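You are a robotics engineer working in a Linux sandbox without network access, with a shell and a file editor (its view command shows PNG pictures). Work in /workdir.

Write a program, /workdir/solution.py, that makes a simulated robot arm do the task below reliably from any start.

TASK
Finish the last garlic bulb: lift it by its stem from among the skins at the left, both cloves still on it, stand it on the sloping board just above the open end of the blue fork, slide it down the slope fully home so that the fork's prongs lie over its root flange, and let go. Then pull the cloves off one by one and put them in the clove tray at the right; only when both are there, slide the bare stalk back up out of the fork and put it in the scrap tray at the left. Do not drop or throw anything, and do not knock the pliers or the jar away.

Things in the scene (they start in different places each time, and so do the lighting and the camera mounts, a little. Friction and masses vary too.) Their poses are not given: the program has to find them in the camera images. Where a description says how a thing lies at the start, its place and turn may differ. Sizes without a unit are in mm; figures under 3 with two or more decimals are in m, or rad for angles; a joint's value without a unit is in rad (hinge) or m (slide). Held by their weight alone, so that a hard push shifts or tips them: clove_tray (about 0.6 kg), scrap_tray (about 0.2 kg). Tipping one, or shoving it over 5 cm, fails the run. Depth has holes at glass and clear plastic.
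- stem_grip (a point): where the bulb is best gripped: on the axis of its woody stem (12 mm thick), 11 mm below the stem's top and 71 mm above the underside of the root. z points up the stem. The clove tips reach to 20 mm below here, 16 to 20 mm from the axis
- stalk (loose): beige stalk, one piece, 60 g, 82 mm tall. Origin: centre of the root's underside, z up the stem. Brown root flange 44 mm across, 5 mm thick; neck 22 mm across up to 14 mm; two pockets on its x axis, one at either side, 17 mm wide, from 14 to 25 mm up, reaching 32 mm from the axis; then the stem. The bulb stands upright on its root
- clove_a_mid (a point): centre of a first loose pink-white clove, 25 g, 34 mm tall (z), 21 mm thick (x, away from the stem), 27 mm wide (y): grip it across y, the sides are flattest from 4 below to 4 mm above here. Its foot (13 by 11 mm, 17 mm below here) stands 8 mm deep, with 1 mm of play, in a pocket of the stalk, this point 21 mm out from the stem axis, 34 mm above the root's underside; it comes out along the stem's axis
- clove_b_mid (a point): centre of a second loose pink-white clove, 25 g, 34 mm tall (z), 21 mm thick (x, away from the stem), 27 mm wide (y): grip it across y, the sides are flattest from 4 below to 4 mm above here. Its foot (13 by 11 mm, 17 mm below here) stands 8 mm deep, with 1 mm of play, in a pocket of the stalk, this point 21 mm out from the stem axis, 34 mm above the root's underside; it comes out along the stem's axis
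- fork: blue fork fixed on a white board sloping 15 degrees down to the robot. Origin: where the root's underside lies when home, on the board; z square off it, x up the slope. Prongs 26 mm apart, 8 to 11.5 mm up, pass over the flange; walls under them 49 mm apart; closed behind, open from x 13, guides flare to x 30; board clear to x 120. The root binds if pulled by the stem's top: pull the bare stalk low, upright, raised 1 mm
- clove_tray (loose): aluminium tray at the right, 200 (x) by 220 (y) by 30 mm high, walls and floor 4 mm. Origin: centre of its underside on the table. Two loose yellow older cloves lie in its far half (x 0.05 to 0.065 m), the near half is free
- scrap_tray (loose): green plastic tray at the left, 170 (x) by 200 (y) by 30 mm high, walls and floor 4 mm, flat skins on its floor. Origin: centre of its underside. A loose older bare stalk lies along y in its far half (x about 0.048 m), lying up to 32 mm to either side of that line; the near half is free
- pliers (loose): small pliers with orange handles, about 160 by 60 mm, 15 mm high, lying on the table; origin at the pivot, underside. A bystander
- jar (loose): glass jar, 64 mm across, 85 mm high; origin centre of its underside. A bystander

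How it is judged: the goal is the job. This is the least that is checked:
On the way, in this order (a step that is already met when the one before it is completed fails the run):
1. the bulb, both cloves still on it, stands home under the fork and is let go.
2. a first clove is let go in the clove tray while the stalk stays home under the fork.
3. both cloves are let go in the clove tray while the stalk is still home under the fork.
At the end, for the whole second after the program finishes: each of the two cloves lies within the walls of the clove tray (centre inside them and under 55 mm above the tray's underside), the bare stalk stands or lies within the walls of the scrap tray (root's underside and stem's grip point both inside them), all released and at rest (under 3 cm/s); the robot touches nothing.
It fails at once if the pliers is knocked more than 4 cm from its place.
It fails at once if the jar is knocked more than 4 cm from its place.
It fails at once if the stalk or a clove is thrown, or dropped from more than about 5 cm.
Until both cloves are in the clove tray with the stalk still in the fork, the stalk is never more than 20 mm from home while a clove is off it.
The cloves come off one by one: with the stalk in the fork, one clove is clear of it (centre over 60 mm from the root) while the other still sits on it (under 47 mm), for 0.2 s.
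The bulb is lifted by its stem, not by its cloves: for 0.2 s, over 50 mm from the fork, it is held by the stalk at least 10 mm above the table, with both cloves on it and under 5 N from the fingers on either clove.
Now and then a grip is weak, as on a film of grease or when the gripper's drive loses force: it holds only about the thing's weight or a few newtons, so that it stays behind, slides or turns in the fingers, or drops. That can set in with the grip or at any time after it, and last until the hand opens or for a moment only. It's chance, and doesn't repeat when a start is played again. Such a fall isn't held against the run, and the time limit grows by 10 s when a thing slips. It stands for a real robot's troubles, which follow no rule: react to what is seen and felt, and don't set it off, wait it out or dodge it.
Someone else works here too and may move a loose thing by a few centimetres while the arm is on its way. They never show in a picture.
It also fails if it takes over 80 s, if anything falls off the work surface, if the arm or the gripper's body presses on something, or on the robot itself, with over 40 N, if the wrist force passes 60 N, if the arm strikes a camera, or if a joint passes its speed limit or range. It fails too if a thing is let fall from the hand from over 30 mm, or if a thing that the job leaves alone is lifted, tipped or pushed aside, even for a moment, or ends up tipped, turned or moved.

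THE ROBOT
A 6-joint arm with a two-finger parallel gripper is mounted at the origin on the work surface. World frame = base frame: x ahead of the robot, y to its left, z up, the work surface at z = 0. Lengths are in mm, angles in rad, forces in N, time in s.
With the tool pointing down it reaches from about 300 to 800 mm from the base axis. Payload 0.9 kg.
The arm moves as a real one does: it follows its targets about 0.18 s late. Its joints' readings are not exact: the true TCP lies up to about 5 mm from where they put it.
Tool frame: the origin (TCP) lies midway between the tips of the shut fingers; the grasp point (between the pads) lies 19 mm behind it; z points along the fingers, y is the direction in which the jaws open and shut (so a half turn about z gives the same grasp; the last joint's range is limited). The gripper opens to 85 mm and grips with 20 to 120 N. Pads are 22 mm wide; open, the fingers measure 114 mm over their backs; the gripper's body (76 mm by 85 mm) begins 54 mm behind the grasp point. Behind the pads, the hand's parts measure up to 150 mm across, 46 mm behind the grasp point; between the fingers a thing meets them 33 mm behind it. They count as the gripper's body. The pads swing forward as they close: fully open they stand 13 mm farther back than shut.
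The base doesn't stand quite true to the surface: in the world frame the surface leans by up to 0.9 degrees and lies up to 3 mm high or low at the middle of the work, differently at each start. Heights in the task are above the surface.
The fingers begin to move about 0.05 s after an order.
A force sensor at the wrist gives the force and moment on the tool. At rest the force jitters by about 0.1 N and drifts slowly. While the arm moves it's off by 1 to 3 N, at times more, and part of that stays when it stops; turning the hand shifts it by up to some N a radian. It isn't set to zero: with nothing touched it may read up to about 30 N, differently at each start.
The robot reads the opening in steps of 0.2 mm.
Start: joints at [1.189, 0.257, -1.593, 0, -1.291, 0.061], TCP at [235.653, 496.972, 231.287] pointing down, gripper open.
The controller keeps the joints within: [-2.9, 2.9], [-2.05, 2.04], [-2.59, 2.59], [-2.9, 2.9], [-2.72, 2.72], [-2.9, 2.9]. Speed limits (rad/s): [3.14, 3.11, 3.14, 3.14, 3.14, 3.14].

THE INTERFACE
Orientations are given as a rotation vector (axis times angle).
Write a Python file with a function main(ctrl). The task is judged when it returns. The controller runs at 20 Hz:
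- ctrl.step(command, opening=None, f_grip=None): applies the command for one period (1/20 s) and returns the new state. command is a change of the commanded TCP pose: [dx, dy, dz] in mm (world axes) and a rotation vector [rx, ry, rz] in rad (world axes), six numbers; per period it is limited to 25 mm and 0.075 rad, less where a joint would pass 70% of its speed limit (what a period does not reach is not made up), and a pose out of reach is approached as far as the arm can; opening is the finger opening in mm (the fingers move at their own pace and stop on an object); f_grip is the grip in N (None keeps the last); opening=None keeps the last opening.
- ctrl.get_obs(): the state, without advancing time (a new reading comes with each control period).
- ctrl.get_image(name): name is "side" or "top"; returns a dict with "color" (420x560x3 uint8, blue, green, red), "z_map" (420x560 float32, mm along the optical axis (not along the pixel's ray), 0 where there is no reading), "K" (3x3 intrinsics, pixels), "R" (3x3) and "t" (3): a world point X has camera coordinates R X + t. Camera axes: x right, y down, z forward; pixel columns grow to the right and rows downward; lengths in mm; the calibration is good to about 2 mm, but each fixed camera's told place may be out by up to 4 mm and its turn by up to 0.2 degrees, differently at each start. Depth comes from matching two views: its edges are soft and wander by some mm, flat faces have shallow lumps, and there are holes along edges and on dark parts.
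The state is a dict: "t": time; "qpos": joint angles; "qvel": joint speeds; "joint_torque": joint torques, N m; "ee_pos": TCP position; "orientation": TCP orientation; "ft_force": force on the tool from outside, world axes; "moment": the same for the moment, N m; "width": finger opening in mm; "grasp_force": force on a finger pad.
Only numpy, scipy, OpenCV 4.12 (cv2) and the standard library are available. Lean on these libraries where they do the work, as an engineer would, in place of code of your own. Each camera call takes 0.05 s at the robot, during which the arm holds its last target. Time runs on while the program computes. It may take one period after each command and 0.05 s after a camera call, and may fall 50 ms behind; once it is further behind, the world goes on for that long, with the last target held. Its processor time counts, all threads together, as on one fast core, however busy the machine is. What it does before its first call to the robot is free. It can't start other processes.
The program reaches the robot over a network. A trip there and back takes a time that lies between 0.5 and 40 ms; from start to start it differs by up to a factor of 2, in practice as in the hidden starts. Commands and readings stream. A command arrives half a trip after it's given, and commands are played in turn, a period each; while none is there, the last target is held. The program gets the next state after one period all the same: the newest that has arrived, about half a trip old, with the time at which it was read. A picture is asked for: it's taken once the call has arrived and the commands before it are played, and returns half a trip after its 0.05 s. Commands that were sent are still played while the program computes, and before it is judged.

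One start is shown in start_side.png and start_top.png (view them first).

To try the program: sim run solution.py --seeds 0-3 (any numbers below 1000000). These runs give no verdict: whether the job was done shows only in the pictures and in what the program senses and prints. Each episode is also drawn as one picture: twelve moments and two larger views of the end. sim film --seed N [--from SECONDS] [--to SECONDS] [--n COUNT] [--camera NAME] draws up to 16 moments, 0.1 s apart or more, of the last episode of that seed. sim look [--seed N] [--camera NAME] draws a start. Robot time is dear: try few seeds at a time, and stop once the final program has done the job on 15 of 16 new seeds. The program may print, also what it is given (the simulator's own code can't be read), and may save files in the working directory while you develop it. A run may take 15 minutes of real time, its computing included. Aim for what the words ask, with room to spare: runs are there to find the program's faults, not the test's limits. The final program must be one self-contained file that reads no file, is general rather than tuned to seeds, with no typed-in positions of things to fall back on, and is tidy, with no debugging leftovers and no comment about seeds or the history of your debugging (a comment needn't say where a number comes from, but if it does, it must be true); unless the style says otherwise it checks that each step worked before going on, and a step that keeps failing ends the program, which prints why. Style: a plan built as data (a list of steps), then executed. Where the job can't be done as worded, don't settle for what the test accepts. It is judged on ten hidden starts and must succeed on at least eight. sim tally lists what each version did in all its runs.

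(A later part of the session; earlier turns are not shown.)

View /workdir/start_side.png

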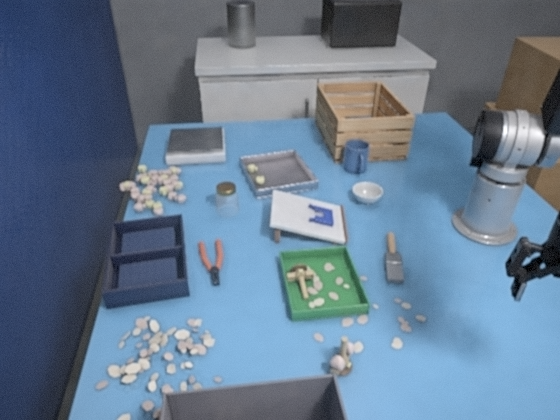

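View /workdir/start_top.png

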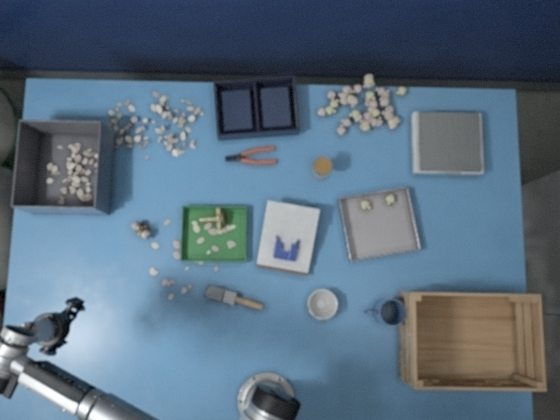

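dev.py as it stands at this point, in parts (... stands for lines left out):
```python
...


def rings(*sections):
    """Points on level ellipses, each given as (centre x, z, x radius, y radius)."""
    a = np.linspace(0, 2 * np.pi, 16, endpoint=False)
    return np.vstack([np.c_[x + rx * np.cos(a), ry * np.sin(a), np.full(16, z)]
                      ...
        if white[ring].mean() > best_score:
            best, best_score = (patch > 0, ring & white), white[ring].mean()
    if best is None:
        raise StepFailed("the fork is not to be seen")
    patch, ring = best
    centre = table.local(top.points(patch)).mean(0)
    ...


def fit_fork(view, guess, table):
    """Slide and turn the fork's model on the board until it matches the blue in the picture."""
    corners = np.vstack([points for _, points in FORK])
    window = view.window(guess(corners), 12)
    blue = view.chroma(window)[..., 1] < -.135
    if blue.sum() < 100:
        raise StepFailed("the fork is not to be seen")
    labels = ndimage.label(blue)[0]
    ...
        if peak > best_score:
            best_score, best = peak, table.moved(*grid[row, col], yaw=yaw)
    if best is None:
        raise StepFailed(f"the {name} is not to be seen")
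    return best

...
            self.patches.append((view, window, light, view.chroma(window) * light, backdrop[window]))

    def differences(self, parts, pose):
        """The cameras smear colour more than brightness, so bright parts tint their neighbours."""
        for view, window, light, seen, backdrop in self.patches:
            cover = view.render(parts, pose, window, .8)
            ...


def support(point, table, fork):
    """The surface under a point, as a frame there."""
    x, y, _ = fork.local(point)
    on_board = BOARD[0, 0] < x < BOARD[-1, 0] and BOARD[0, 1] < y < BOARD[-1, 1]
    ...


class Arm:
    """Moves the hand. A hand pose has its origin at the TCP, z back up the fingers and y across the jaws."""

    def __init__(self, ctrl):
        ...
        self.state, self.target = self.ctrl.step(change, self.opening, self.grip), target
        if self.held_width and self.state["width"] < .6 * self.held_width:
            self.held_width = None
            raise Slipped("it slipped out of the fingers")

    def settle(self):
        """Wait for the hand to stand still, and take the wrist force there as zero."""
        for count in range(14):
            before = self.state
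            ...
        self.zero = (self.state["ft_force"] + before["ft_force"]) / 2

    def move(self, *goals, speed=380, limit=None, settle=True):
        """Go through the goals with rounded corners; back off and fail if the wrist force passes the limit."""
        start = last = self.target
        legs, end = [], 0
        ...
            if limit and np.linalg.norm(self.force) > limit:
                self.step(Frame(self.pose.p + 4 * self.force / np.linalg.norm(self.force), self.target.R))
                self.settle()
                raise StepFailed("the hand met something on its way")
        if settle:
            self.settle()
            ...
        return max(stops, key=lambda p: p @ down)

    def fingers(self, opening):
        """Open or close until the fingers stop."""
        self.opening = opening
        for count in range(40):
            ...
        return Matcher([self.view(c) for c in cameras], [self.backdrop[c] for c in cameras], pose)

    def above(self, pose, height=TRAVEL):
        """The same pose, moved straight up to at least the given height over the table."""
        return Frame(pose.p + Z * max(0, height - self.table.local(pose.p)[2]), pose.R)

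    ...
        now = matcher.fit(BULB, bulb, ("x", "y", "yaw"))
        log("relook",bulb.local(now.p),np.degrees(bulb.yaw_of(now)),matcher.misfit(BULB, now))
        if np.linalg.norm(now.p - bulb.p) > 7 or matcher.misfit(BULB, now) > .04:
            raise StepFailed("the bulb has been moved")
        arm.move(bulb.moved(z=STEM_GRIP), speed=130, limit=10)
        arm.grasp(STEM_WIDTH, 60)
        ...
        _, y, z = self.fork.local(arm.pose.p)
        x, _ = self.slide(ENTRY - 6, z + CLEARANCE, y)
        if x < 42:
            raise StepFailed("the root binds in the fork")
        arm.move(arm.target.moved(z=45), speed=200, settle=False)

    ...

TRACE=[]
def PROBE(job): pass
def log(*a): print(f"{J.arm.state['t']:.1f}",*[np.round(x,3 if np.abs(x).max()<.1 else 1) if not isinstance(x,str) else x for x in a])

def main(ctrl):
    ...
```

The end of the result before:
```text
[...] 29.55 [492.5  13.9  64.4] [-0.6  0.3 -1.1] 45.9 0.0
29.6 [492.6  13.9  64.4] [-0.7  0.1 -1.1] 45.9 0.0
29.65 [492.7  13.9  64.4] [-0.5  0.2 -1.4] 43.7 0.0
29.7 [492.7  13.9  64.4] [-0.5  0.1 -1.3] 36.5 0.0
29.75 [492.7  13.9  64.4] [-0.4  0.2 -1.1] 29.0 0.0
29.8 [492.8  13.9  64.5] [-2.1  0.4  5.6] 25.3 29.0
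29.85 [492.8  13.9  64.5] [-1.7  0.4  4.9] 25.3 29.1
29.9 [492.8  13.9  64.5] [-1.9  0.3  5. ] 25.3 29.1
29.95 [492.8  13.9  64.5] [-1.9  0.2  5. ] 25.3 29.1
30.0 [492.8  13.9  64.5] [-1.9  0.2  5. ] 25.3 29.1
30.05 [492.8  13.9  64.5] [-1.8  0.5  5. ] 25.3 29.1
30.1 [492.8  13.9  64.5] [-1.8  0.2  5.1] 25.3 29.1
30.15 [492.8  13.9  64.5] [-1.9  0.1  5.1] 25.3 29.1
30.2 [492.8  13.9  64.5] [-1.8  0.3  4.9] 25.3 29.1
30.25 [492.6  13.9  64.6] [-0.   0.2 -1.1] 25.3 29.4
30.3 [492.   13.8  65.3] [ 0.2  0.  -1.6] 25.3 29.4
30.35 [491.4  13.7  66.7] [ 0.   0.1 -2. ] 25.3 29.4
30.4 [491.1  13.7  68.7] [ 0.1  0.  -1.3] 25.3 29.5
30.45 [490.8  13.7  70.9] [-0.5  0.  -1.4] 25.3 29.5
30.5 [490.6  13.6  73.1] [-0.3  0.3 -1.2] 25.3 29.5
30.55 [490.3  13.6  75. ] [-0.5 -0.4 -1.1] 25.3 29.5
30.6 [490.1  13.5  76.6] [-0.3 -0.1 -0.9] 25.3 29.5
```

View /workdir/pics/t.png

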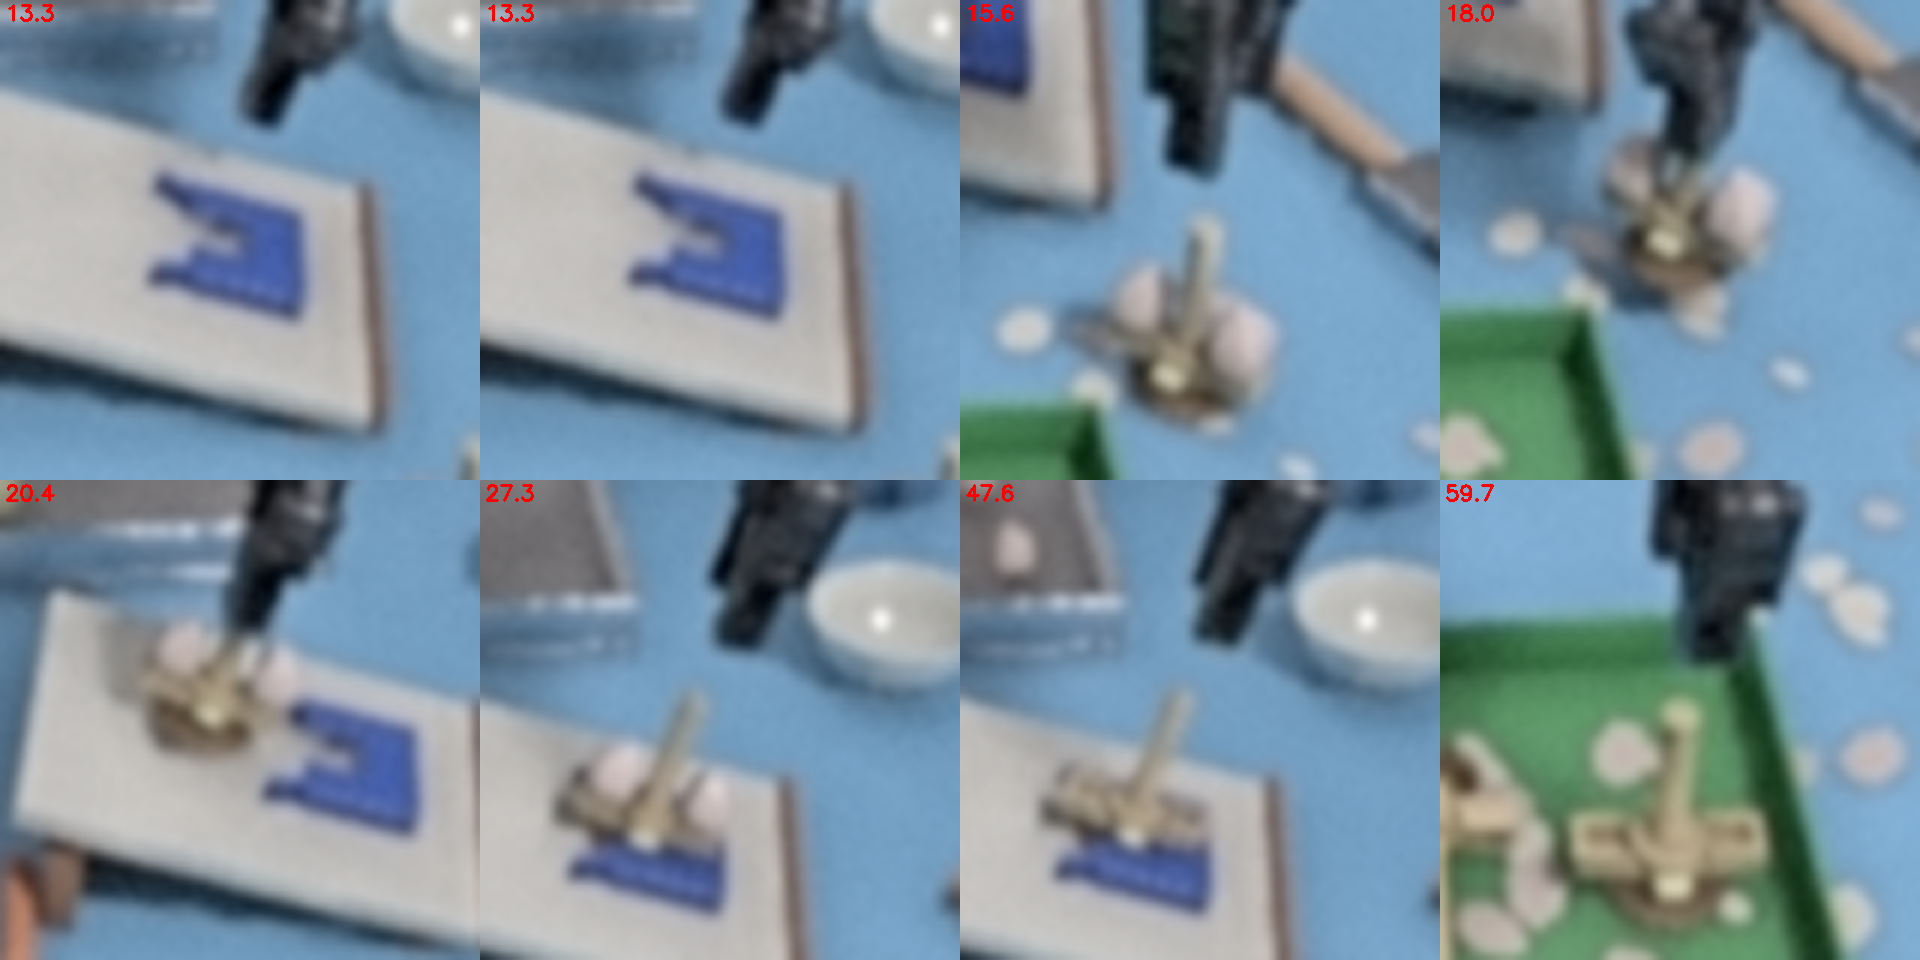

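```bash
cd /workdir; cat > src.py <<'E'
"""Finish a garlic bulb: seat it in the fork, pull off its two cloves, and scrap the stalk.

The fork is found in the pictures and then felt with the fingertips, which ties both cameras to the
arm. Things are located by matching simple models to the colours seen. PLAN, at the end, lists the steps.
Lengths are in mm, angles in rad, forces in N.
"""
from collections import Counter, namedtuple

import cv2
import numpy as np
from scipy import ndimage, optimize
from scipy.spatial.transform import Rotation as Rot

cv2.setNumThreads(1)


class StepFailed(Exception):
    """A step's check did not pass."""


class Slipped(StepFailed):
    """The thing held has left the fingers."""


# ---------------------------------------------------------------- geometry and models

Z = np.array([0., 0., 1.])


class Frame:
    """A rigid pose: origin p and rotation R."""

    def __init__(self, p, R):
        self.p, self.R = np.array(p, float), R

    def __call__(self, points):
        return self.R.apply(points) + self.p

    @property
    def up(self):
        return self.R.apply(Z)

    def local(self, points):
        return self.R.inv().apply(np.asarray(points) - self.p)

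    def moved(self, x=0, y=0, z=0, yaw=0, pitch=0, roll=0):
        """This pose shifted along, and then turned about, its own axes."""
        return Frame(self([x, y, z]), self.R * Rot.from_euler("ZYX", [yaw, pitch, roll]))

    def yaw_of(self, other):
        x, y, _ = (self.R.inv() * other.R).apply([1, 0, 0])
        return np.arctan2(y, x)

    def facing(self, other):
        """This pose, or its half turn about z, whichever points more nearly the other's way."""
        return self if abs(self.yaw_of(other)) <= np.pi / 2 else self.moved(yaw=np.pi)


def box(x, y, z):
    return np.array([(a, b, c) for a in x for b in y for c in z], float)


def rings(*sections):
    """Points on level ellipses, each given as (centre x, z, x radius, y radius)."""
    a = np.linspace(0, 2 * np.pi, 16, endpoint=False)
    return np.vstack([np.c_[x + rx * np.cos(a), ry * np.sin(a), np.full(16, z)] for x, z, rx, ry in sections])


# A model is a list of convex parts, each a kind of surface and the points of its hull.
BROWN, BEIGE, PINK = range(3)
CHROMA = np.array([(.09, .11), (.03, .065), (.035, 0)])
ROOT = [(BROWN, rings((0, 0, 22, 22), (0, 5, 22, 22))), (BEIGE, rings((0, 5, 11, 11), (0, 14, 11, 11)))]
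POCKETS = [(BEIGE, box((-32, 32), (-8.5, 8.5), (14, 25)))]
STEM = [(BEIGE, rings((0, 25, 6, 6), (0, 52, 6, 6))), (BEIGE, rings((0, 52, 6, 6), (0, 82, 6, 6)))]
CLOVE = rings((21, 25, 8, 9), (21, 30, 10.5, 13.5), (21, 38, 10.5, 13.5), (19.5, 45, 6.5, 8), (18, 51, 2, 2))
CLOVES = [(PINK, CLOVE), (PINK, CLOVE * (-1, 1, 1))]
STALK = ROOT + POCKETS + STEM
BULB = STALK + CLOVES

SIDES, TOP, GUIDES = range(3)
GUIDE = np.array([(x, y, z) for x, y in [(13, 24.5), (30, 32), (29, 35), (12, 27.5)] for z in (0, 13)])
FORK = [(GUIDES, GUIDE), (GUIDES, GUIDE * (1, -1, 1)),
        (SIDES, box((-35, -23), (-32.5, 32.5), (0, 11.5))),
        (SIDES, box((-35, -12), (-32.5, 32.5), (8, 11.5))),
        *[(SIDES, box((-35, 13), (24.5 * s, 32.5 * s), (0, 11.5))) for s in (-1, 1)],
        *[(SIDES, box((-35, 13), (13 * s, 32.5 * s), (8, 11.5))) for s in (-1, 1)],
        (TOP, box((-35, -12), (-32.5, 32.5), (11.5,))),
        *[(TOP, box((-35, 13), (13 * s, 32.5 * s), (11.5,))) for s in (-1, 1)]]
BOARD = box((-65, 133), (-79, 79), (0,))
SLOPE = np.radians(15)
TRAY_SIZE = {"clove tray": np.array([200, 220]), "scrap tray": np.array([170, 200])}
TRAY_WALL = 4


# ---------------------------------------------------------------- vision

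MAX_MISFIT = .042


class View:
    """The mean of some pictures from one camera, with its place corrected and its colours balanced."""

    def __init__(self, shots, shift=0, white=1):
        self.K, self.R = shots[0]["K"], shots[0]["R"]
        self.eye = shift - self.R.T @ shots[0]["t"]
        self.colour = np.mean([s["color"] for s in shots], 0, dtype=np.float32) / np.float32(white)
        depths = np.array([s["z_map"] for s in shots])
        self.depth = depths.sum(0) / np.maximum((depths > 0).sum(0), 1)

    def chroma(self, window=np.s_[:, :]):
        """Redness and yellowness, whatever the brightness."""
        b, g, r = cv2.split(self.colour[window])
        return np.dstack([r - g, g - b]) / (b + g + r + 15)[..., None]

    def project(self, points):
        q = (np.asarray(points) - self.eye) @ (self.K @ self.R).T
        return q[..., :2] / q[..., 2:]

    def rays(self, u, v):
        return np.stack([u, v, np.ones_like(u)], -1) @ (np.linalg.inv(self.K).T @ self.R)

    def under(self, mask, plane, height):
        """The frame on a plane beneath a patch of pixels that shows something at the given height."""
        ray = self.rays(*ndimage.center_of_mass(mask)[::-1])
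        point = self.eye + ray * (height - plane.local(self.eye)[2]) / (ray @ plane.up)
        return Frame(point - height * plane.up, plane.R)

    def heights(self, plane):
        v, u = np.indices(self.depth.shape)
        heights = plane.local(self.eye)[2] + self.rays(u, v) @ plane.up * self.depth
        return np.where(self.depth > 0, heights, np.nan)

    def points(self, mask):
        v, u = np.nonzero(mask & (self.depth > 0))
        return self.eye + self.rays(u, v) * self.depth[v, u, None]

    def window(self, points, margin):
        uv = self.project(points)
        size = np.array(self.depth.shape[::-1])
        u0, v0 = np.clip(uv.min(0) - margin, 0, size - 8).astype(int)
        u1, v1 = np.clip(uv.max(0) + margin + 1, 8, size).astype(int)
        return np.s_[v0:v1, u0:u1]

    def outline(self, points):
        mask = np.zeros(self.depth.shape, np.uint8)
        return cv2.fillConvexPoly(mask, cv2.convexHull(np.int32(np.round(self.project(points)))), 1) > 0

    def render(self, parts, pose, window, blur, by_distance=True):
        """How much of each pixel in the window each of a model's three kinds of surface covers."""
        rows, cols = window
        height, width, fine = rows.stop - rows.start, cols.stop - cols.start, 4
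        canvas = np.zeros((height * fine, width * fine, 3), np.uint8)
        placed = [(kind, pose(points)) for kind, points in parts]
        if by_distance:
            placed.sort(key=lambda part: -np.linalg.norm(part[1].mean(0) - self.eye))
        for kind, points in placed:
            uv = (self.project(points) - (cols.start, rows.start) + .5) * fine - .5
            hull = cv2.convexHull(np.int32(np.round(uv * 16)))
            cv2.fillConvexPoly(canvas, hull, (255 * np.eye(3)[kind]).tolist(), shift=4)
        cover = cv2.resize(canvas, (width, height), interpolation=cv2.INTER_AREA)
        return cv2.GaussianBlur(cover.astype(np.float32) / 255, (0, 0), blur)


def patches(mask, smallest, largest):
    """The connected pieces of a mask whose areas lie in a range."""
    labels = ndimage.label(mask)[0]
    areas = np.bincount(labels.ravel())
    return [labels == k for k in range(1, len(areas)) if smallest <= areas[k] <= largest]


def solve(residual, steps, **options):
    """Least squares from zero, with finite differences wide enough to see past the pixel grid."""
    steps = np.array(steps, float)
    offset = 3 * steps  # the solver's first stride is as long as its start vector

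    def jacobian(x):
        return np.array([residual(x - offset + d) - residual(x - offset - d) for d in np.diag(steps)]).T / (2 * steps)

    return optimize.least_squares(lambda x: residual(x - offset), offset, jacobian, x_scale=steps,
                                  max_nfev=12, ftol=2e-3, **options).x - offset


def find_table(view):
    """The plane of the blue surface, as a frame over the world's origin."""
    red, yellow = cv2.split(view.chroma())
    blue = (red < -.05) & (yellow < -.03) & (yellow > -.13)
    blue[::2] = blue[:, ::2] = False
    points = view.points(blue)
    points = points[(np.abs(points[:, 2]) < 35) & (np.linalg.norm(points[:, :2], axis=1) < 900)]
    basis = np.c_[points[:, :2], np.ones(len(points))]
    plane = np.zeros(3)
    for tolerance in (35, 15, 8, 6):
        near = np.abs(basis @ plane - points[:, 2]) < tolerance
        plane = np.linalg.lstsq(basis[near], points[near, 2], rcond=None)[0]
    return Frame([0, 0, plane[2]], Rot.align_vectors([[-plane[0], -plane[1], 1]], [Z])[0])


def find_fork(top, table):
    """The pose of the deep blue patch that is ringed by white, and the colour of that white."""
    red, yellow = cv2.split(top.chroma())
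    white = (np.abs(red) < .04) & (np.abs(yellow) < .045)
    found = [(patch, cv2.dilate(np.uint8(patch), np.ones((17, 17))) > cv2.dilate(np.uint8(patch), np.ones((7, 7))))
             for patch in patches(yellow < -.125, 100, 800)]
    found = [(patch, ring) for patch, ring in found if white[ring].mean() > .6]
    if not found:
        raise StepFailed("the fork is not to be seen")
    patch, ring = max(found, key=lambda pair: white[pair[1]].mean())
    centre = table.local(top.points(patch)).mean(0)
    board = table.local(top.points(white))
    board = board[(np.linalg.norm(board[:, :2] - centre[:2] - (25, 0), axis=1) < 70) & (board[:, 2] > 15)]
    rise = np.linalg.lstsq(np.c_[board[:, :2], np.ones(len(board))], board[:, 2], rcond=None)[0]
    pose = table.moved(*centre, yaw=np.arctan2(rise[1], rise[0]), pitch=-SLOPE)
    for _ in range(2):
        pose = fit_fork(top, pose.moved(z=np.median(pose.local(table(board))[:, 2])), table)
    return pose, top.colour[ring & white].mean(0)


def fit_fork(view, guess, table):
    """Slide and turn the fork's model on the board until it matches the blue in the picture."""
    corners = np.vstack([points for _, points in FORK])
    nearby = view.outline(guess(box((-65, 60), (-60, 60), (0, 12))))
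    found = patches(nearby & (view.chroma()[..., 1] < -.135), 100, 1000)
    if not found:
        raise StepFailed("the fork is not to be seen")
    guess = view.under(max(found, key=np.sum), guess, 10).moved(x=13)
    window = view.window(guess(corners), 6)
    near = view.render(FORK, guess, window, 2.1, False).sum(2) > .04
    b, g, r = cv2.split(view.colour[window])
    blueness = (b - (g + r) / 2)[near]

    def pose(x):
        return Frame(guess([x[0], x[1], 0]), Rot.from_rotvec(table.up * x[2]) * guess.R)

    def residual(x):
        basis = np.c_[view.render(FORK, pose(x), window, 2.1, False)[near], np.ones(len(blueness))]
        return blueness - basis @ np.linalg.lstsq(basis, blueness, rcond=1e-3)[0]

    return pose(solve(residual, (1, 1, .03), loss="soft_l1", f_scale=4))


def is_green(red, yellow):
    return (red < -.05) & (yellow > .02)


def find_tray(top, table, name):
    """Match a tray's outline to its colour on a map of the table; tall things may hide part of it."""
    cell = 4
    grid = np.moveaxis(np.mgrid[:175, :325], 0, -1) * cell + (200, -650)
    uv = top.project(table(np.c_[grid.reshape(-1, 2), np.full(grid.size // 2, 20)]))
    uv = np.float32(uv.reshape(grid.shape))
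    red, yellow = cv2.split(cv2.remap(top.chroma(), uv, None, cv2.INTER_LINEAR))
    height = cv2.remap(np.float32(top.heights(table)), uv, None, cv2.INTER_NEAREST)
    match = is_green(red, yellow) if name == "scrap tray" else (np.abs(red) < .04) & (np.abs(yellow) < .04)
    tray = np.float32(match & (height < 32))
    bare = np.float32((red < -.04) & (yellow < -.035) & (height < 15))
    best_score, best = .45, None
    for yaw in np.radians(np.arange(-32, 33, 4)):
        corners = cv2.boxPoints(((44, 44), TRAY_SIZE[name][::-1] / cell - 1, -np.degrees(yaw)))
        shape = cv2.fillConvexPoly(np.zeros((89, 89), np.float32), np.int32(np.round(corners * 8)), 1, shift=3)
        rim = shape - cv2.erode(shape, np.ones((11, 11)))
        ring = cv2.dilate(shape, np.ones((11, 11))) - shape
        inner = rim + .2 * shape
        score = (cv2.filter2D(tray, -1, (inner - ring) / inner.sum())
                 + cv2.filter2D(bare, -1, .5 * (ring - rim) / ring.sum()))
        _, peak, _, (col, row) = cv2.minMaxLoc(score)
        if peak > best_score:
            best_score, best = peak, table.moved(*grid[row, col], yaw=yaw)
    if best is None:
        raise StepFailed(f"the {name} is not to be seen")
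    log(name, best.p, np.degrees(table.yaw_of(best)), best_score*100)  #DEV
    return best


def backdrop(view, fork):
    """The colours to expect behind the bulb: the board and the green tray as seen, and the table elsewhere."""
    chroma = view.chroma()
    keep = cv2.dilate(np.uint8(view.outline(fork(BOARD))), np.ones((9, 9)))
    keep |= cv2.morphologyEx(np.uint8(is_green(*cv2.split(chroma))), cv2.MORPH_CLOSE, np.ones((21, 21)))
    table = np.median(chroma[view.window(fork(box((-200, 200), (-400, 400), (0,))), 0)], (0, 1))
    return np.where(keep[..., None], chroma, table)


class Matcher:
    """Compares a model of the bulb or the stalk with the colours seen around some points."""

    def __init__(self, parts, views, backdrops, around):
        self.parts, self.patches = parts, []
        for view, behind in zip(views, backdrops):
            window = view.window(around, 4)
            light = view.colour[window].sum(2, keepdims=True) + 15
            self.patches.append((view, window, light, view.chroma(window) * light, behind[window]))

    def errors(self, pose):
        """The cameras smear colour more than brightness, so bright parts tint their neighbours."""
        for view, window, light, seen, behind in self.patches:
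            cover = view.render(self.parts, pose, window, .8)
            total = cover.sum(2, keepdims=True)
            expected = cv2.GaussianBlur(light * (cover @ CHROMA + (1 - total) * behind), (0, 0), 1.8)
            yield (seen - expected) / light.mean(), total[..., 0] > .4

    def residual(self, pose):
        return np.concatenate([error.ravel() for error, _ in self.errors(pose)]) / .025

    def cost(self, pose):
        return np.log1p(self.residual(pose) ** 2).sum()

    def fit(self, guesses, free):
        """Refine the best guess along the free axes; also give the colour error left inside the outline."""
        guess = min(guesses, key=self.cost)

        def moved(x):
            return guess.moved(**dict(zip(free, x)))

        steps = [1 if name in ("x", "y", "z") else .05 for name in free]
        pose = moved(solve(lambda x: self.residual(moved(x)), steps, loss="cauchy"))
        return pose, max(np.sqrt(np.mean(error[inside] ** 2)) if inside.any() else 1
                         for error, inside in self.errors(pose))


class Scene:
    """What is known of the table and the things on it, and the cameras that tell it."""

    def __init__(self, ctrl):
        self.ctrl = ctrl
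        self.shift = {"top": 0, "side": 0}
        self.white = 1
        self.table = self.fork = self.first_top = None
        self.seen_fork, self.backdrops, self.trays = {}, {}, {}

    def shots(self, camera, count):
        return [self.ctrl.get_image(camera) for _ in range(count)]

    def view(self, camera, count=1):
        return View(self.shots(camera, count), self.shift[camera], self.white)

    def survey(self):
        """Find the table and the fork as well as the uncorrected cameras can."""
        self.first_top, side_shots = self.shots("top", 3), self.shots("side", 2)
        top = View(self.first_top)
        self.table = find_table(top)
        fork, board_colour = find_fork(top, self.table)
        self.white = board_colour / 180
        views = {"top": View(self.first_top, 0, self.white), "side": View(side_shots, 0, self.white)}
        drop = self.table.local(fork.p)[2] - find_table(views["side"]).local(fork.p)[2]
        self.seen_fork = {"top": fork, "side": fit_fork(views["side"], Frame(fork.p + drop * Z, fork.R), self.table)}
        self.backdrops = {camera: backdrop(view, self.seen_fork[camera]) for camera, view in views.items()}
        self.fork = Frame((fork.p + self.seen_fork["side"].p) / 2, fork.R)
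        log("fork", fork.p, np.degrees(self.table.yaw_of(fork)), self.table.local(fork.p)[2], fork.local(self.seen_fork["side"].p), np.degrees(self.table.yaw_of(self.seen_fork["side"])))  #DEV

    def register(self, fork):
        """Shift both cameras so that they see the fork where it was felt."""
        shift = {camera: fork.p - seen.p for camera, seen in self.seen_fork.items()}
        log("calib", *shift.values(), self.fork.local(fork.p))  #DEV
        if np.linalg.norm(fork.p - self.fork.p) > 20:
            raise StepFailed("the fork was felt too far from where it was seen")
        self.fork, self.shift = fork, shift
        self.table = Frame(self.table.p + shift["top"], self.table.R)

    def tray(self, name, top=None):
        """Look for a tray."""
        self.trays[name] = find_tray(top or self.view("top"), self.table, name)
        return self.trays[name]

    def in_tray(self, name, point, margin=0):
        return np.all(np.abs(self.trays[name].local(point)[:2]) < TRAY_SIZE[name] / 2 - TRAY_WALL - margin)

    def ground(self, point):
        """The surface under a point, as a frame there."""
        x, y, _ = self.fork.local(point)
        if BOARD[0, 0] < x < BOARD[-1, 0] and BOARD[0, 1] < y < BOARD[-1, 1]:
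            return self.fork.moved(x, y)
        floor = TRAY_WALL * any(self.in_tray(name, point) for name in self.trays)
        return self.table.moved(*self.table.local(point)[:2], floor)

    def in_fork(self, pose):
        """Whether a root standing here is between the prongs or the guides."""
        x, y, _ = self.fork.local(pose.p)
        return -10 < x < 48 and abs(y) < 14

    def match_from_side(self, parts, guesses, free, side=None):
        around = np.vstack([guess(box((-36, 36), (-36, 36), (0, 82))) for guess in guesses])
        return Matcher(parts, [side or self.view("side")], [self.backdrops["side"]], around).fit(guesses, free)

    def match_from_both(self, parts, views, guesses, free):
        around = np.vstack([guess(box((-36, 36), (-36, 36), (0, 82))) for guess in guesses])
        return Matcher(parts, views, [self.backdrops["top"], self.backdrops["side"]], around).fit(guesses, free)

    def find_bulb(self):
        """Try the upright bulb's model on each raised beige spot within reach, at the left or on the board."""
        top, side = views = self.view("top", 2), self.view("side", 2)
        red, yellow = cv2.split(top.chroma())
        height, side_height = top.heights(self.table), side.heights(self.table)
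        found = []
        for spot in patches((yellow > .022) & (red > 0) & (height > 20) & (height < 150), 5, 200):
            centre = top.points(spot).mean(0)
            if self.fork.local(centre)[1] < BOARD[0, 1] or not 280 < np.linalg.norm(centre[:2]) < 820:
                continue
            guess = top.under(spot, self.ground(centre), 25)
            stem = side_height[side.window([guess([0, 0, 68])], 6)]
            if np.sum(stem > self.table.local(guess.p)[2] + 48) >= 5:
                turns = [guess.moved(yaw=yaw) for yaw in np.arange(6) * np.pi / 6]
                found.append(self.match_from_both(BULB, views, turns, ("x", "y", "z", "yaw")))
                log("cand", found[-1][0].p, guess.local(found[-1][0].p), np.degrees(self.table.yaw_of(found[-1][0])), found[-1][1])  #DEV
        pose, misfit = min(found, key=lambda pair: pair[1], default=(None, 1))
        if misfit > MAX_MISFIT:
            raise StepFailed("no upright bulb with both its cloves is to be seen")
        return pose.facing(self.fork)

    def stalk_in_fork(self, side, lateral):
        """The pose of the stalk if it stands in the fork, else None, and the sides that bear a clove."""
        guesses = [self.fork.moved(x, lateral) for x in range(0, 49, 8)]
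        pose, _ = self.match_from_side(POCKETS + STEM, guesses, ("x",), side)
        heights = side.heights(self.fork)

        def height_at(x, z):
            return np.percentile(np.nan_to_num(heights[side.window([pose([x, 0, z])], 2)]), 75)

        cloves = [way for way in (1, -1) if height_at(22 * way, 41) > 25]
        parts = POCKETS + STEM + [CLOVES[way < 0] for way in cloves]
        pose, misfit = self.match_from_side(parts, [pose], ("x", "yaw"), side)
        log("stalk", self.fork.local(pose.p), np.degrees(self.fork.yaw_of(pose)), misfit, [height_at(22, 41), height_at(-22, 41), height_at(0, 70)])  #DEV
        return (pose, cloves) if height_at(0, 70) > 30 and misfit < 1.3 * MAX_MISFIT else (None, [])

    def newcomers(self, top, colour, smallest, largest):
        """Patches of a colour that stand higher than at the start, each with the surface under it."""
        first = View(self.first_top, self.shift["top"], self.white)
        gain = cv2.GaussianBlur(np.where((top.depth > 0) & (first.depth > 0), first.depth - top.depth, 0), (0, 0), 1.5)
        mask = colour(*cv2.split(top.chroma())) & (gain > 4) & (top.heights(self.table) < 130)
        return [(patch, self.ground(top.points(patch).mean(0))) for patch in patches(mask, smallest, largest)]

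    def loose_cloves(self, top):
        """A frame under each pink clove that is off the stalk; two that touch are given twice."""
        found = []
        for patch, ground in self.newcomers(top, lambda red, yellow: (red > .008) & (yellow < .025), 14, 220):
            height = np.percentile(ground.local(top.points(patch))[:, 2], 80)
            on_stalk = np.linalg.norm(self.fork.local(ground.p)) < 36 and height > 27
            log("pink", patch.sum(), ground.p, height)  #DEV
            if height < 50 and not on_stalk:
                found += [top.under(patch, ground, 15)] * (1 + (patch.sum() > 95))
        return found

    def find_stalk(self):
        """The bare stalk's pose wherever it has come to stand or lie, and the view from the top."""
        views = top, _ = self.view("top", 2), self.view("side", 2)
        scrap = self.tray("scrap tray", top)
        found = []
        for patch, ground in self.newcomers(top, lambda red, yellow: (red > -.01) & (yellow > .025), 15, 400):
            if self.in_tray("scrap tray", ground.p) and scrap.local(ground.p)[0] > 20:
                continue  # the older stalk's half
            spot = top.under(patch, ground, 20)
            turns = [spot.moved(yaw=yaw) for yaw in np.arange(16) * np.pi / 8]
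            lying = [turn.moved(x=-back, z=22, pitch=np.radians(101)).moved(yaw=np.pi / 2)
                     for turn in turns for back in (14, 24)]
            found.append(self.match_from_both(STALK, views, turns[:8], ("x", "y", "yaw")))
            found.append(self.match_from_both(STALK, views, lying, ("x", "y", "z", "yaw", "pitch")))
            log("beige", patch.sum(), spot.p, found[-2][1], found[-1][1], found[-1][0].up)  #DEV
        pose, misfit = min(found, key=lambda pair: pair[1], default=(None, 1))
        if misfit > 1.3 * MAX_MISFIT:
            raise StepFailed("the stalk is not to be seen")
        return pose

    def clearest_grip(self, top, spot):
        """Turn a grip over a fallen clove so that the open hand meets least of what is around."""
        around = top.points(top.outline(spot(box((-90, 90), (-90, 90), (0, 60)))))
        around = np.vstack([around, self.fork(np.linspace((0, 0, 20), (0, 0, 90), 200))])

        def crowding(grip):
            x, y, z = np.abs(grip.local(around)).T * np.array([[1], [1], [0]]) + np.outer(Z, grip.local(around)[:, 2])
            fingers = (x < 15) & (y > 19) & (y < 46) & (z > 7)
            return np.sum(fingers | (x < 24) & (y < 75) & (z > 45))

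        return min((spot.moved(yaw=yaw) for yaw in np.radians([0, 30, -30, 60, -60, 90])), key=crowding)


# ---------------------------------------------------------------- motion

PERIOD = .05
FLIP = Rot.from_euler("x", np.pi)


class Arm:
    """Moves the hand. A hand pose has its origin at the TCP, z back up the fingers and y across the jaws."""

    def __init__(self, ctrl):
        self.ctrl = ctrl
        self.state = ctrl.get_obs()
        self.target = self.pose
        self.zero = self.state["ft_force"]
        self.opening, self.grip = 85, 20
        self.held_width = None

    @property
    def pose(self):
        return Frame(self.state["ee_pos"], Rot.from_rotvec(self.state["orientation"]) * FLIP)

    @property
    def force(self):
        return self.state["ft_force"] - self.zero

    def step(self, target=None):
        target = target or self.target
        change = np.r_[target.p - self.target.p, (target.R * self.target.R.inv()).as_rotvec()]
        self.state, self.target = self.ctrl.step(change, self.opening, self.grip), target
        if self.held_width and self.state["width"] < .55 * self.held_width:
            self.held_width = None
            raise Slipped("it slipped out of the fingers")

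    def settle(self):
        """Wait for the hand to stand still, and take the wrist force there as zero."""
        for count in range(14):
            before = self.state
            self.step()
            if count >= 2 and np.linalg.norm(self.state["ee_pos"] - before["ee_pos"]) < .25:
                break
        self.zero = (self.state["ft_force"] + before["ft_force"]) / 2

    def move(self, *goals, speed=440, limit=None, settle=True):
        """Go through the goals with rounded corners; back off and fail if the wrist force passes the limit."""
        start = last = self.target
        legs, end = [], 0
        for goal in goals:
            shift, turn = goal.p - last.p, (goal.R * last.R.inv()).as_rotvec()
            length, angle = np.linalg.norm(shift), np.linalg.norm(turn)
            time = max(1.5 * length / speed, 1.5 * angle / 1.3, np.sqrt(length / 280), np.sqrt(angle), PERIOD)
            begin = end - .4 * min(time, legs[-1][1]) if legs else 0
            legs.append((begin, time, shift, turn))
            last, end = goal, begin + time
        for now in np.arange(1, np.ceil(end / PERIOD) + 1) * PERIOD:
            p, R = start.p, start.R
            for begin, time, shift, turn in legs:
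                s = np.clip((now - begin) / time, 0, 1)
                s = s * s * (3 - 2 * s)
                p, R = p + s * shift, Rot.from_rotvec(s * turn) * R
            self.step(Frame(p, R))
            if limit and np.linalg.norm(self.force) > limit:
                self.step(Frame(self.pose.p + 5 * self.force / np.linalg.norm(self.force), self.target.R))
                self.settle()
                raise StepFailed("the hand met something on its way")
        if settle:
            self.settle()
            if np.linalg.norm(self.pose.p - last.p) > 4:  # the controller drops what a period does not reach
                log("RESYNC", self.pose.p - last.p)  #DEV
                self.target = self.pose
                self.move(last, speed=60, limit=limit, settle=False)
                self.settle()

    def touch(self, way, reach, speed):
        """Advance until the wrist feels a surface and ease off it; return where the TCP was stopped, or None."""
        for _ in range(int(reach / speed / PERIOD) + 3):
            self.step(Frame(self.target.p + way * speed * PERIOD, self.target.R))
            if -self.force @ way > 3:
                stops = [self.pose.p]
                for _ in range(4):
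                    self.step(Frame(stops[0] - 3 * way, self.target.R))
                    stops.append(self.pose.p)
                return max(stops, key=lambda p: p @ way)
        return None

    def slide(self, fork, goal, lateral, height):
        """Go along the slope to x = goal, or until stopped, giving way to the fork; return x and y reached.

        The joints stick by a millimetre or so, so the height and the lateral place are trimmed by feedback.
        """
        command = fork.local(self.target.p)[0]
        way = np.sign(goal - command)
        speed, trim = 0, np.zeros(2)
        for count in range(200):
            x, y, z = fork.local(self.pose.p)
            force = fork.R.inv().apply(self.force)
            TRACE.append(np.r_[x, y, z - height, force, command, trim])  #DEV
            if way * (x - goal) > -1 or count > 6 and -way * force[0] > (6 if way < 0 else 12):
                break
            if count > 6:
                push = force - np.clip(force, -2.5, 2.5)
                lateral += np.clip(.1 * push[1], -.3, .3)
                height += np.clip(.02 * push[2], -.06, .06)
                trim = np.clip(trim + .12 * np.array([lateral - y, height - z]), -2, 2)
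            if count > 2:
                speed = min(speed + 5, 12 if x < 8 else 32 if x > 40 or way > 0 else 24)
            command += way * speed * PERIOD
            self.step(Frame(fork([command, lateral + trim[0], height + trim[1]]), self.target.R))
        for _ in range(2):
            self.step(Frame(fork([x, y, z]), self.target.R))
        log("slide", count, x, y, z - height, force)  #DEV
        return x, y

    def fingers(self, opening):
        """Open or close until the fingers stop."""
        self.opening = opening
        for count in range(40):
            before = self.state["width"]
            self.step()
            if count >= 3 and abs(self.state["width"] - before) < .3:
                break

    def grasp(self, widths, grip):
        self.grip = grip
        self.fingers(0)
        width = self.state["width"]
        log("grasp", width, self.state["grasp_force"], self.force)  #DEV
        if not widths[0] < width < widths[1]:
            raise StepFailed(f"the fingers stopped at {width:.1f} mm")
        self.held_width = width

    def release(self, opening):
        log("release", self.state["width"], self.state["grasp_force"])  #DEV
        self.held_width, self.grip = None, 20
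        self.fingers(opening)
        if self.state["width"] < opening - 5:
            raise StepFailed("the fingers do not open")


# ---------------------------------------------------------------- the steps

SIDE_TOUCH, GUIDE_TOUCH = 45, 41    # the TCP's y and x when the shut fingers meet the fork's side and a guide's tip
STEM_GRIP, LOW_GRIP = 55, 34        # the TCP's height over the root, for the bulb and for the bare stalk
STEM_WIDTHS, CLOVE_WIDTHS = (7, 16), (16, 38)
ENTRY = 58                          # this far up the slope the root is clear of the guides
HOME_TOLERANCE = 4.5
RAISE = 1.2                         # the flange has 3 mm of room under the prongs
TRAVEL = 128                        # the TCP's height over the table between stations


class Job:
    def __init__(self, ctrl):
        self.arm, self.scene = Arm(ctrl), Scene(ctrl)
        self.bulb = self.stalk = None   # where they were last seen
        self.hang = None                # how far the root hangs below the TCP
        self.lateral = 0                # the root's y in the fork
        self.stalk_is_scrapped = False

    def above(self, pose, height=TRAVEL):
        """The same pose, moved straight up to at least the given height over the table."""
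        return Frame(pose.p + Z * max(0, height - self.scene.table.local(pose.p)[2]), pose.R)

    def go(self, *goals, **options):
        """Rise to travelling height, cross over, and go down through the goals."""
        self.arm.move(self.above(self.arm.target), self.above(goals[0]), *goals, **options)

    def stand_aside(self):
        """Swing the arm out of the top camera's sight of the place where it was working."""
        x, y, _ = self.arm.target.p
        bearing = -.35 if np.arctan2(y, x) > .3 else 1.
        self.arm.move(self.above(self.arm.target, 150), self.scene.table.moved(yaw=bearing).moved(x=450, z=230))

    def back_off(self):
        """After a failure, unless something is still held, open the fingers and draw them back."""
        arm = self.arm
        if not arm.held_width:
            arm.grip = 20
            arm.fingers(max(44, arm.opening))
            arm.move(arm.target.moved(z=60), speed=200)

    def survey(self):
        self.scene.survey()

    def feel_fork(self):
        """Touch the board, the fork's side and the tip of a guide with the shut fingers."""
        arm, fork = self.arm, self.scene.fork

        def feel(axis, reach, speed):
            stop = arm.touch(-fork.R.apply(np.eye(3)[axis]), reach, speed)
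            if stop is None:
                raise StepFailed("nothing was felt where the fork was seen")
            return fork.local(stop)[axis]

        arm.opening = 0
        arm.move(self.above(fork.moved(-8, 58, 60)), fork.moved(-8, 58, 11))
        fork = fork.moved(z=feel(2, 26, 8))
        arm.move(fork.moved(-8, 58, 4), settle=False)
        fork = fork.moved(y=feel(1, 30, 18) - SIDE_TOUCH)
        arm.move(fork.moved(-8, 57, 8), fork.moved(54, 57, 8), fork.moved(54, 33, 4))
        fork = fork.moved(x=feel(0, 30, 14) - GUIDE_TOUCH)
        self.scene.register(fork)
        arm.move(fork.moved(50, 33, 60), settle=False)

    def find_bulb(self):
        if self.bulb:
            self.stand_aside()
        self.bulb = self.scene.fork
        self.bulb = self.scene.find_bulb()

    def grip_stem(self):
        """Look again from above the bulb, then grip it with the jaws square to the line of its cloves."""
        arm, scene = self.arm, self.scene
        arm.opening = 44
        self.go(self.bulb.moved(z=125))
        parts = BULB[len(ROOT):] if scene.in_fork(self.bulb) else BULB
        now, misfit = scene.match_from_side(parts, [self.bulb], ("x", "y", "yaw"))
        log("relook", self.bulb.local(now.p), np.degrees(self.bulb.yaw_of(now)), misfit)  #DEV
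        if np.linalg.norm(now.p - self.bulb.p) > 5 or misfit > MAX_MISFIT:
            raise StepFailed("the bulb has been moved")
        self.bulb = Frame(scene.ground(self.bulb.p).p, self.bulb.R)
        arm.move(self.bulb.moved(z=STEM_GRIP), speed=140, limit=10)
        arm.grasp(STEM_WIDTHS, 60)
        self.hang = self.bulb.local(arm.pose.p)[2]

    def look_at_held(self, parts):
        """How the upright stalk or bulb sits in the hand: its root's x and z, and its pitch."""
        hand = self.arm.pose
        guesses = [hand.moved(pitch=pitch).moved(z=-hang) for pitch in (0, -.25, .25) for hang in (self.hang, 68)]
        pose, misfit = self.scene.match_from_side(parts, guesses, ("x", "z", "pitch"))
        x, _, z = hand.local(pose.p)
        pitch = (hand.R.inv() * pose.R).as_rotvec()[1]
        log("held", x, z + self.hang, np.degrees(pitch), misfit, self.arm.state["grasp_force"])  #DEV
        return x, z, pitch

    def set_down(self, spot, parts, travel_speed):
        """Stand what is held on a spot; say whether it was still held as it had been gripped."""
        arm = self.arm
        x, z, pitch = self.look_at_held(parts)
        firm = abs(z + self.hang) < 5 and abs(pitch) < .1
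        hand = spot.moved(z=self.hang) if firm else spot.moved(pitch=-pitch).moved(x=-x, z=-z)
        arm.move(Frame(hand.p + spot.up * (5 if firm else 8), hand.R), speed=travel_speed, limit=8)
        stop = arm.touch(-spot.up, 12 if firm else 14, 8)
        log("set down", firm, stop is not None and hand.local(stop))  #DEV
        if stop is None:
            return False
        self.hang = spot.local(stop)[2]
        return firm

    def stand_bulb(self):
        """Lift the bulb and stand it on the board above the fork's open end."""
        arm, scene = self.arm, self.scene
        if scene.in_fork(self.bulb):
            return
        entry = scene.fork.moved(ENTRY)
        arm.move(self.bulb.moved(z=STEM_GRIP + 32), speed=90, settle=False)
        self.go(entry.moved(z=STEM_GRIP + 26), speed=300)
        if not self.set_down(entry, ROOT + POCKETS + CLOVES, 70):
            arm.release(44)
            raise StepFailed("the bulb has shifted in the fingers")

    def slide_home(self):
        arm, scene = self.arm, self.scene
        _, self.lateral = arm.slide(scene.fork, -9, 0, self.hang + RAISE)
        arm.release(40)
        arm.move(arm.target.moved(z=65), speed=220)
        self.stalk, cloves = scene.stalk_in_fork(scene.view("side"), self.lateral)
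        if not self.is_home() or len(cloves) < 2:
            raise StepFailed("the bulb does not stand home with both its cloves")

    def is_home(self):
        return self.stalk is not None and self.scene.fork.local(self.stalk.p)[0] < HOME_TOLERANCE

    def clove_grip(self, way, raised=0):
        """The hand on the upper (1) or lower (-1) clove, leaning away from the stem."""
        return self.stalk.moved(21.5 * way, z=34 + raised, pitch=way * np.radians(10)).moved(z=-11)

    def take_clove(self, way, count):
        """Pull a clove off along the stem or, if it has fallen, pick it up where it lies."""
        arm, scene = self.arm, self.scene
        arm.opening = 46
        self.go(self.clove_grip(way, 95))
        stalk, cloves = scene.stalk_in_fork(scene.view("side"), self.lateral)
        if stalk is None:
            raise StepFailed("the stalk is not in the fork")
        self.stalk = stalk
        if way in cloves:
            arm.move(self.clove_grip(way), speed=150, limit=10)
            arm.grasp(CLOVE_WIDTHS, 30)
            arm.move(self.clove_grip(way, 15), speed=40, limit=20, settle=False)
            arm.move(self.clove_grip(way, 72), speed=200, settle=False)
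            return
        self.stand_aside()
        top = scene.view("top", 3)
        scene.tray("clove tray", top)
        cloves = scene.loose_cloves(top)
        strays = [clove for clove in cloves if not scene.in_tray("clove tray", clove.p)]
        if len(cloves) - len(strays) >= count:
            return
        if not strays:
            raise StepFailed("the clove is not to be seen")
        self.pick_up(scene.clearest_grip(top, strays[0]).moved(z=5), 54, CLOVE_WIDTHS, 30)

    def pick_up(self, grip, opening, widths, force):
        """Pick up something that lies on the table or the board."""
        arm = self.arm
        arm.opening = opening
        self.go(grip.moved(z=45))
        arm.move(grip, speed=45, limit=6)
        arm.grasp(widths, force)
        arm.move(grip.moved(z=45), speed=120, settle=False)

    def go_over(self, name, x, y, height, yaw=0):
        """Go over a spot on a tray's floor, and look again from there in case the tray has been moved."""
        scene = self.scene
        spot = (scene.trays.get(name) or scene.tray(name)).moved(x, y, TRAY_WALL, yaw)
        self.go(spot.moved(z=height), speed=360)
        now = scene.tray(name).moved(x, y, TRAY_WALL, yaw)
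        if np.linalg.norm(now.p - spot.p) < 9:
            return spot
        self.arm.move(now.moved(z=height), speed=200)
        return now

    def place_clove(self, y):
        arm = self.arm
        if not arm.held_width:
            return
        spot = self.go_over("clove tray", -48, y, 60)
        sunk = np.clip(4 * (arm.held_width - arm.state["width"]), 0, 10)  # a clove tapers towards its tip
        arm.move(spot.moved(z=12 + sunk), speed=110, limit=8)
        arm.release(arm.held_width + 16)
        arm.move(spot.moved(z=60), speed=220, settle=False)

    def count_cloves(self, count):
        """From over the fork, see that the cloves lie in their tray."""
        scene = self.scene
        self.go(self.clove_grip(-1, 95) if count == 1 else self.stalk.moved(z=120))
        cloves = scene.loose_cloves(scene.view("top", 2))
        if sum(scene.in_tray("clove tray", clove.p, -5) for clove in cloves) < count:
            raise StepFailed("the clove is not in its tray")

    def take_stalk(self):
        """Grip the bare stalk low and slide it up out of the fork or, if it has fallen, pick it up."""
        arm, scene = self.arm, self.scene
        arm.opening = 36
        stalk = None
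        if self.stalk and scene.in_fork(self.stalk):
            self.go(self.stalk.moved(z=120))
            stalk, _ = scene.stalk_in_fork(scene.view("side"), self.lateral)
        if stalk is None:
            self.stand_aside()
            self.stalk = None
            stalk = scene.find_stalk()
        self.stalk = stalk
        self.stalk_is_scrapped = all(scene.in_tray("scrap tray", stalk([0, 0, z]), 5) for z in (0, 71))
        if self.stalk_is_scrapped:
            return
        ground = scene.ground(stalk([0, 0, 20]))
        if stalk.up @ ground.up < .7:
            x, y, _ = ground.R.inv().apply(stalk.up)
            grip = ground.moved(*ground.local(stalk([0, 0, 42]))[:2], 5, np.arctan2(y, x))
            self.hang = None
            self.pick_up(grip.facing(scene.table), 40, STEM_WIDTHS, 60)
            return
        stalk = Frame(scene.ground(stalk.p).p, stalk.R).facing(scene.fork)
        if np.linalg.norm(arm.target.p - stalk([0, 0, 120])) > 15:
            self.go(stalk.moved(z=120))
        arm.move(stalk.moved(z=LOW_GRIP), speed=150, limit=10)
        arm.grasp(STEM_WIDTHS, 60)
        self.hang = stalk.local(arm.pose.p)[2]
        if scene.in_fork(stalk):
            x, _ = arm.slide(scene.fork, ENTRY - 8, self.lateral, self.hang + RAISE)
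            if x < ENTRY - 12:
                arm.release(36)
                raise StepFailed("the root binds in the fork")
        arm.move(arm.target.moved(z=50), speed=160, settle=False)

    def place_stalk(self):
        """Put the stalk down in the scrap tray's free half, standing or lying as it is held."""
        arm = self.arm
        if self.stalk_is_scrapped:
            return
        self.stalk = None
        if self.hang:
            spot = self.go_over("scrap tray", -36, 0, self.hang + 55)
            self.set_down(spot, ROOT + POCKETS, 110)
        else:
            spot = self.go_over("scrap tray", -36, 0, 70, np.pi / 2)
            arm.move(spot.moved(z=18), speed=80, limit=8)
            arm.touch(-spot.up, 14, 8)
        arm.release(38)
        arm.move(spot.moved(z=125), speed=220)
        if self.hang:
            self.stalk, misfit = self.scene.match_from_side(STALK, [spot], ("x", "y", "yaw"))
            log("final", spot.local(self.stalk.p), misfit)  #DEV
            self.stalk_is_scrapped = misfit < 1.3 * MAX_MISFIT and self.scene.in_tray("scrap tray", self.stalk.p, 10)
        if not self.stalk_is_scrapped:
            raise StepFailed("the stalk was not seen standing in its tray")


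# ---------------------------------------------------------------- the plan

# After a failure the plan resumes at `fallback`; while something is still held, the failed step is tried again.
Step = namedtuple("Step", "name action arguments fallback")
PLAN = [
    Step("survey the table", Job.survey, (), "survey the table"),
    Step("feel for the fork", Job.feel_fork, (), "feel for the fork"),
    Step("find the bulb", Job.find_bulb, (), "find the bulb"),
    Step("grip the stem", Job.grip_stem, (), "find the bulb"),
    Step("stand the bulb on the board", Job.stand_bulb, (), "find the bulb"),
    Step("slide the bulb home", Job.slide_home, (), "find the bulb"),
    Step("take the upper clove", Job.take_clove, (1, 1), "take the upper clove"),
    Step("put the upper clove in its tray", Job.place_clove, (-46,), "take the upper clove"),
    Step("see one clove in the tray", Job.count_cloves, (1,), "take the upper clove"),
    Step("take the lower clove", Job.take_clove, (-1, 2), "take the lower clove"),
    Step("put the lower clove in its tray", Job.place_clove, (46,), "take the lower clove"),
    Step("see both cloves in the tray", Job.count_cloves, (2,), "take the lower clove"),
    Step("take the stalk", Job.take_stalk, (), "take the stalk"),
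    Step("put the stalk in the scrap tray", Job.place_stalk, (), "take the stalk"),
]
MAX_FAILURES = 4


def main(ctrl):
    job = Job(ctrl)
    global J; J = job  #DEV
    names = [step.name for step in PLAN]
    failures = Counter()
    index = 0
    while index < len(PLAN):
        step = PLAN[index]
        try:
            step.action(job, *step.arguments)
            index += 1
        except StepFailed as failure:
            print(f"{job.arm.state['t']:.1f} s: could not {step.name}: {failure}")
            failures[step.name] += 1
            if failures[step.name] >= MAX_FAILURES:
                print(f"Giving up: '{step.name}' keeps failing.")
                return
            if not job.arm.held_width:
                job.back_off()
                index = names.index(step.fallback)
    print(f"{job.arm.state['t']:.1f} s: done")
E
cat > devlog.py <<'E'

TRACE=[]
def log(*a): print(f"{J.arm.state['t']:.1f}",*[x if isinstance(x,(str,bool,np.bool_)) else np.round(x,3 if np.abs(x).max()<.1 else 1) for x in a])
np.set_printoptions(suppress=True)
E
cat > mk.sh <<'E'
cat src.py devlog.py devtail.py > dev.py; grep -v '#DEV' src.py > solution.py
E
sh mk.sh; sim run dev.py --seeds 1-2
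```

```text
seed 1: ran (51.75 s, 0.21 s of it while the program computed)
  peaks (forces smoothed over 0.04 s; joint_speed as a share of its limit): {'wrist_N': 54.89, 'joint_speed': 0.34}
  printed:
    0.0 fork [541.3 -19.3  34.7] -1.7 36.5 [ 5.2 -3.9  1.6] -2.1
    9.7 calib [ 1.5 -8.9 -1.9] [-3.  -4.9 -4.7] [-1.3 -6.9 -3.1]
    10.1 cand [385.7 273.7   1.2] [-2.  -0.1  1.8] 53.6 0.026
    12.2 relook [-1.   0.3  0. ] 1.8 0.027
    13.8 grasp 10.0 58.5 [-1.7  0.1 12.2]
    16.7 held 0.8 15.1 -4.3 0.022 58.4
    18.1 s: could not stand the bulb on the board: the hand met something on its way
    26.6 held 1.8 9.8 -5.6 0.02 64.9
    27.8 set down False [ 0.3 -0.2 11.5]
    27.8 release 9.6 66.3
    28.2 s: could not stand the bulb on the board: the bulb has shifted in the fingers
    31.5 cand [542.4 -30.6  39.9] [ 5.  -3.4  7. ] -13.3 0.031
    33.9 relook [ 0.7 12.6 -0. ] 1.7 0.013
    33.9 s: could not grip the stem: the bulb has been moved
    37.0 cand [543.  -28.7  39.8] [ 5.4 -1.5  6.8] -10.0 0.034
    39.4 relook [ 0.9 10.1  0. ] -0.8 0.013
    39.4 s: could not grip the stem: the bulb has been moved
    42.5 cand [542.4 -30.6  39.3] [ 4.6 -3.7  6.5] -14.5 0.032
    44.9 relook [ 0.4 12.1  0. ] 4.4 0.012
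    44.9 s: could not grip the stem: the bulb has been moved
    48.0 cand [542.7 -30.4  39.6] [ 5.1 -3.1  6.7] -15.8 0.032
    50.4 relook [-0.2 12.  -0. ] 4.8 0.012
    50.4 s: could not grip the stem: the bulb has been moved
    Giving up: 'grip the stem' keeps failing.
    runs/2165
seed 2: ran (43.24 s, 0.21 s of it while the program computed)
  peaks (forces smoothed over 0.04 s; joint_speed as a share of its limit): {'wrist_N': 26.75, 'joint_speed': 0.51}
  printed:
    0.0 fork [530.1 -21.8  34.6] 4.2 34.6 [-0.5  1.5 -4.8] 4.3
    9.5 calib [-8.4 -0.6 -2.4] [-9.  -2.2  2.3] [-8.5 -0.7  2.3]
    9.9 cand [402.5 143.    0.6] [-3.1 -1.7  2. ] 111.4 0.021
    12.5 relook [ 0.022  0.022 -0.   ] -0.1 0.015
    14.1 grasp 10.0 58.6 [-0.7 -0.2 11.6]
    16.9 held 1.7 4.9 -1.3 0.015 58.4
    18.9 set down True [ 1.  -0.1  0. ]
    22.4 slide 68 -4.9 -0.2 0.7 [6.3 0.8 1. ]
    22.4 release 9.8 58.5
    23.7 stalk [ 1.6 -0.2 -0. ] 3.9 0.008 [41.6 43.4 51.4]
    24.7 stalk [ 1.5 -0.2 -0. ] 4.0 0.008 [42.4 42.2 56. ]
    26.3 grasp 25.3 29.3 [-1.4 -0.3  1.4]
    27.4 clove tray [ 571.6 -386.6   -5.9] -8.0 134.6
    29.9 clove tray [ 571.6 -382.6   -5.8] -8.0 77.7
    31.0 release 25.3 29.5
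    34.0 pink 56 [ 977.8 -263.    -2.6] 20.3
    34.0 pink 59 [ 519.6 -427.8   -2.5] 18.1
    34.0 pink 52 [505.7 -22.8  27.9] 42.9
    34.0 pink 15 [  267.2 -1055.5   -14.2] -334.8
    34.4 stalk [ 1.6 -0.2 -0. ] 0.2 0.008 [ 1.5 41.3  0. ]
    34.4 s: could not take the lower clove: the stalk is not in the fork
    36.8 stalk [ 1.7 -0.2 -0. ] 0.7 0.008 [ 2.3 42.   0. ]
    36.8 s: could not take the lower clove: the stalk is not in the fork
    39.3 stalk [ 1.6 -0.2 -0. ] 0.8 0.009 [ 0.  43.9  0. ]
    39.3 s: could not take the lower clove: the stalk is not in the fork
    41.8 stalk [ 1.5 -0.2 -0. ] 0.0 0.008 [ 4.9 41.3  0. ]
    41.8 s: could not take the lower clove: the stalk is not in the fork
    Giving up: 'take the lower clove' keeps failing.
    runs/31342
seed 1 drawn, picture: /workdir/pics/film_11_1.png
seed 2 drawn, picture: /workdir/pics/film_11_2.png
2 run
```

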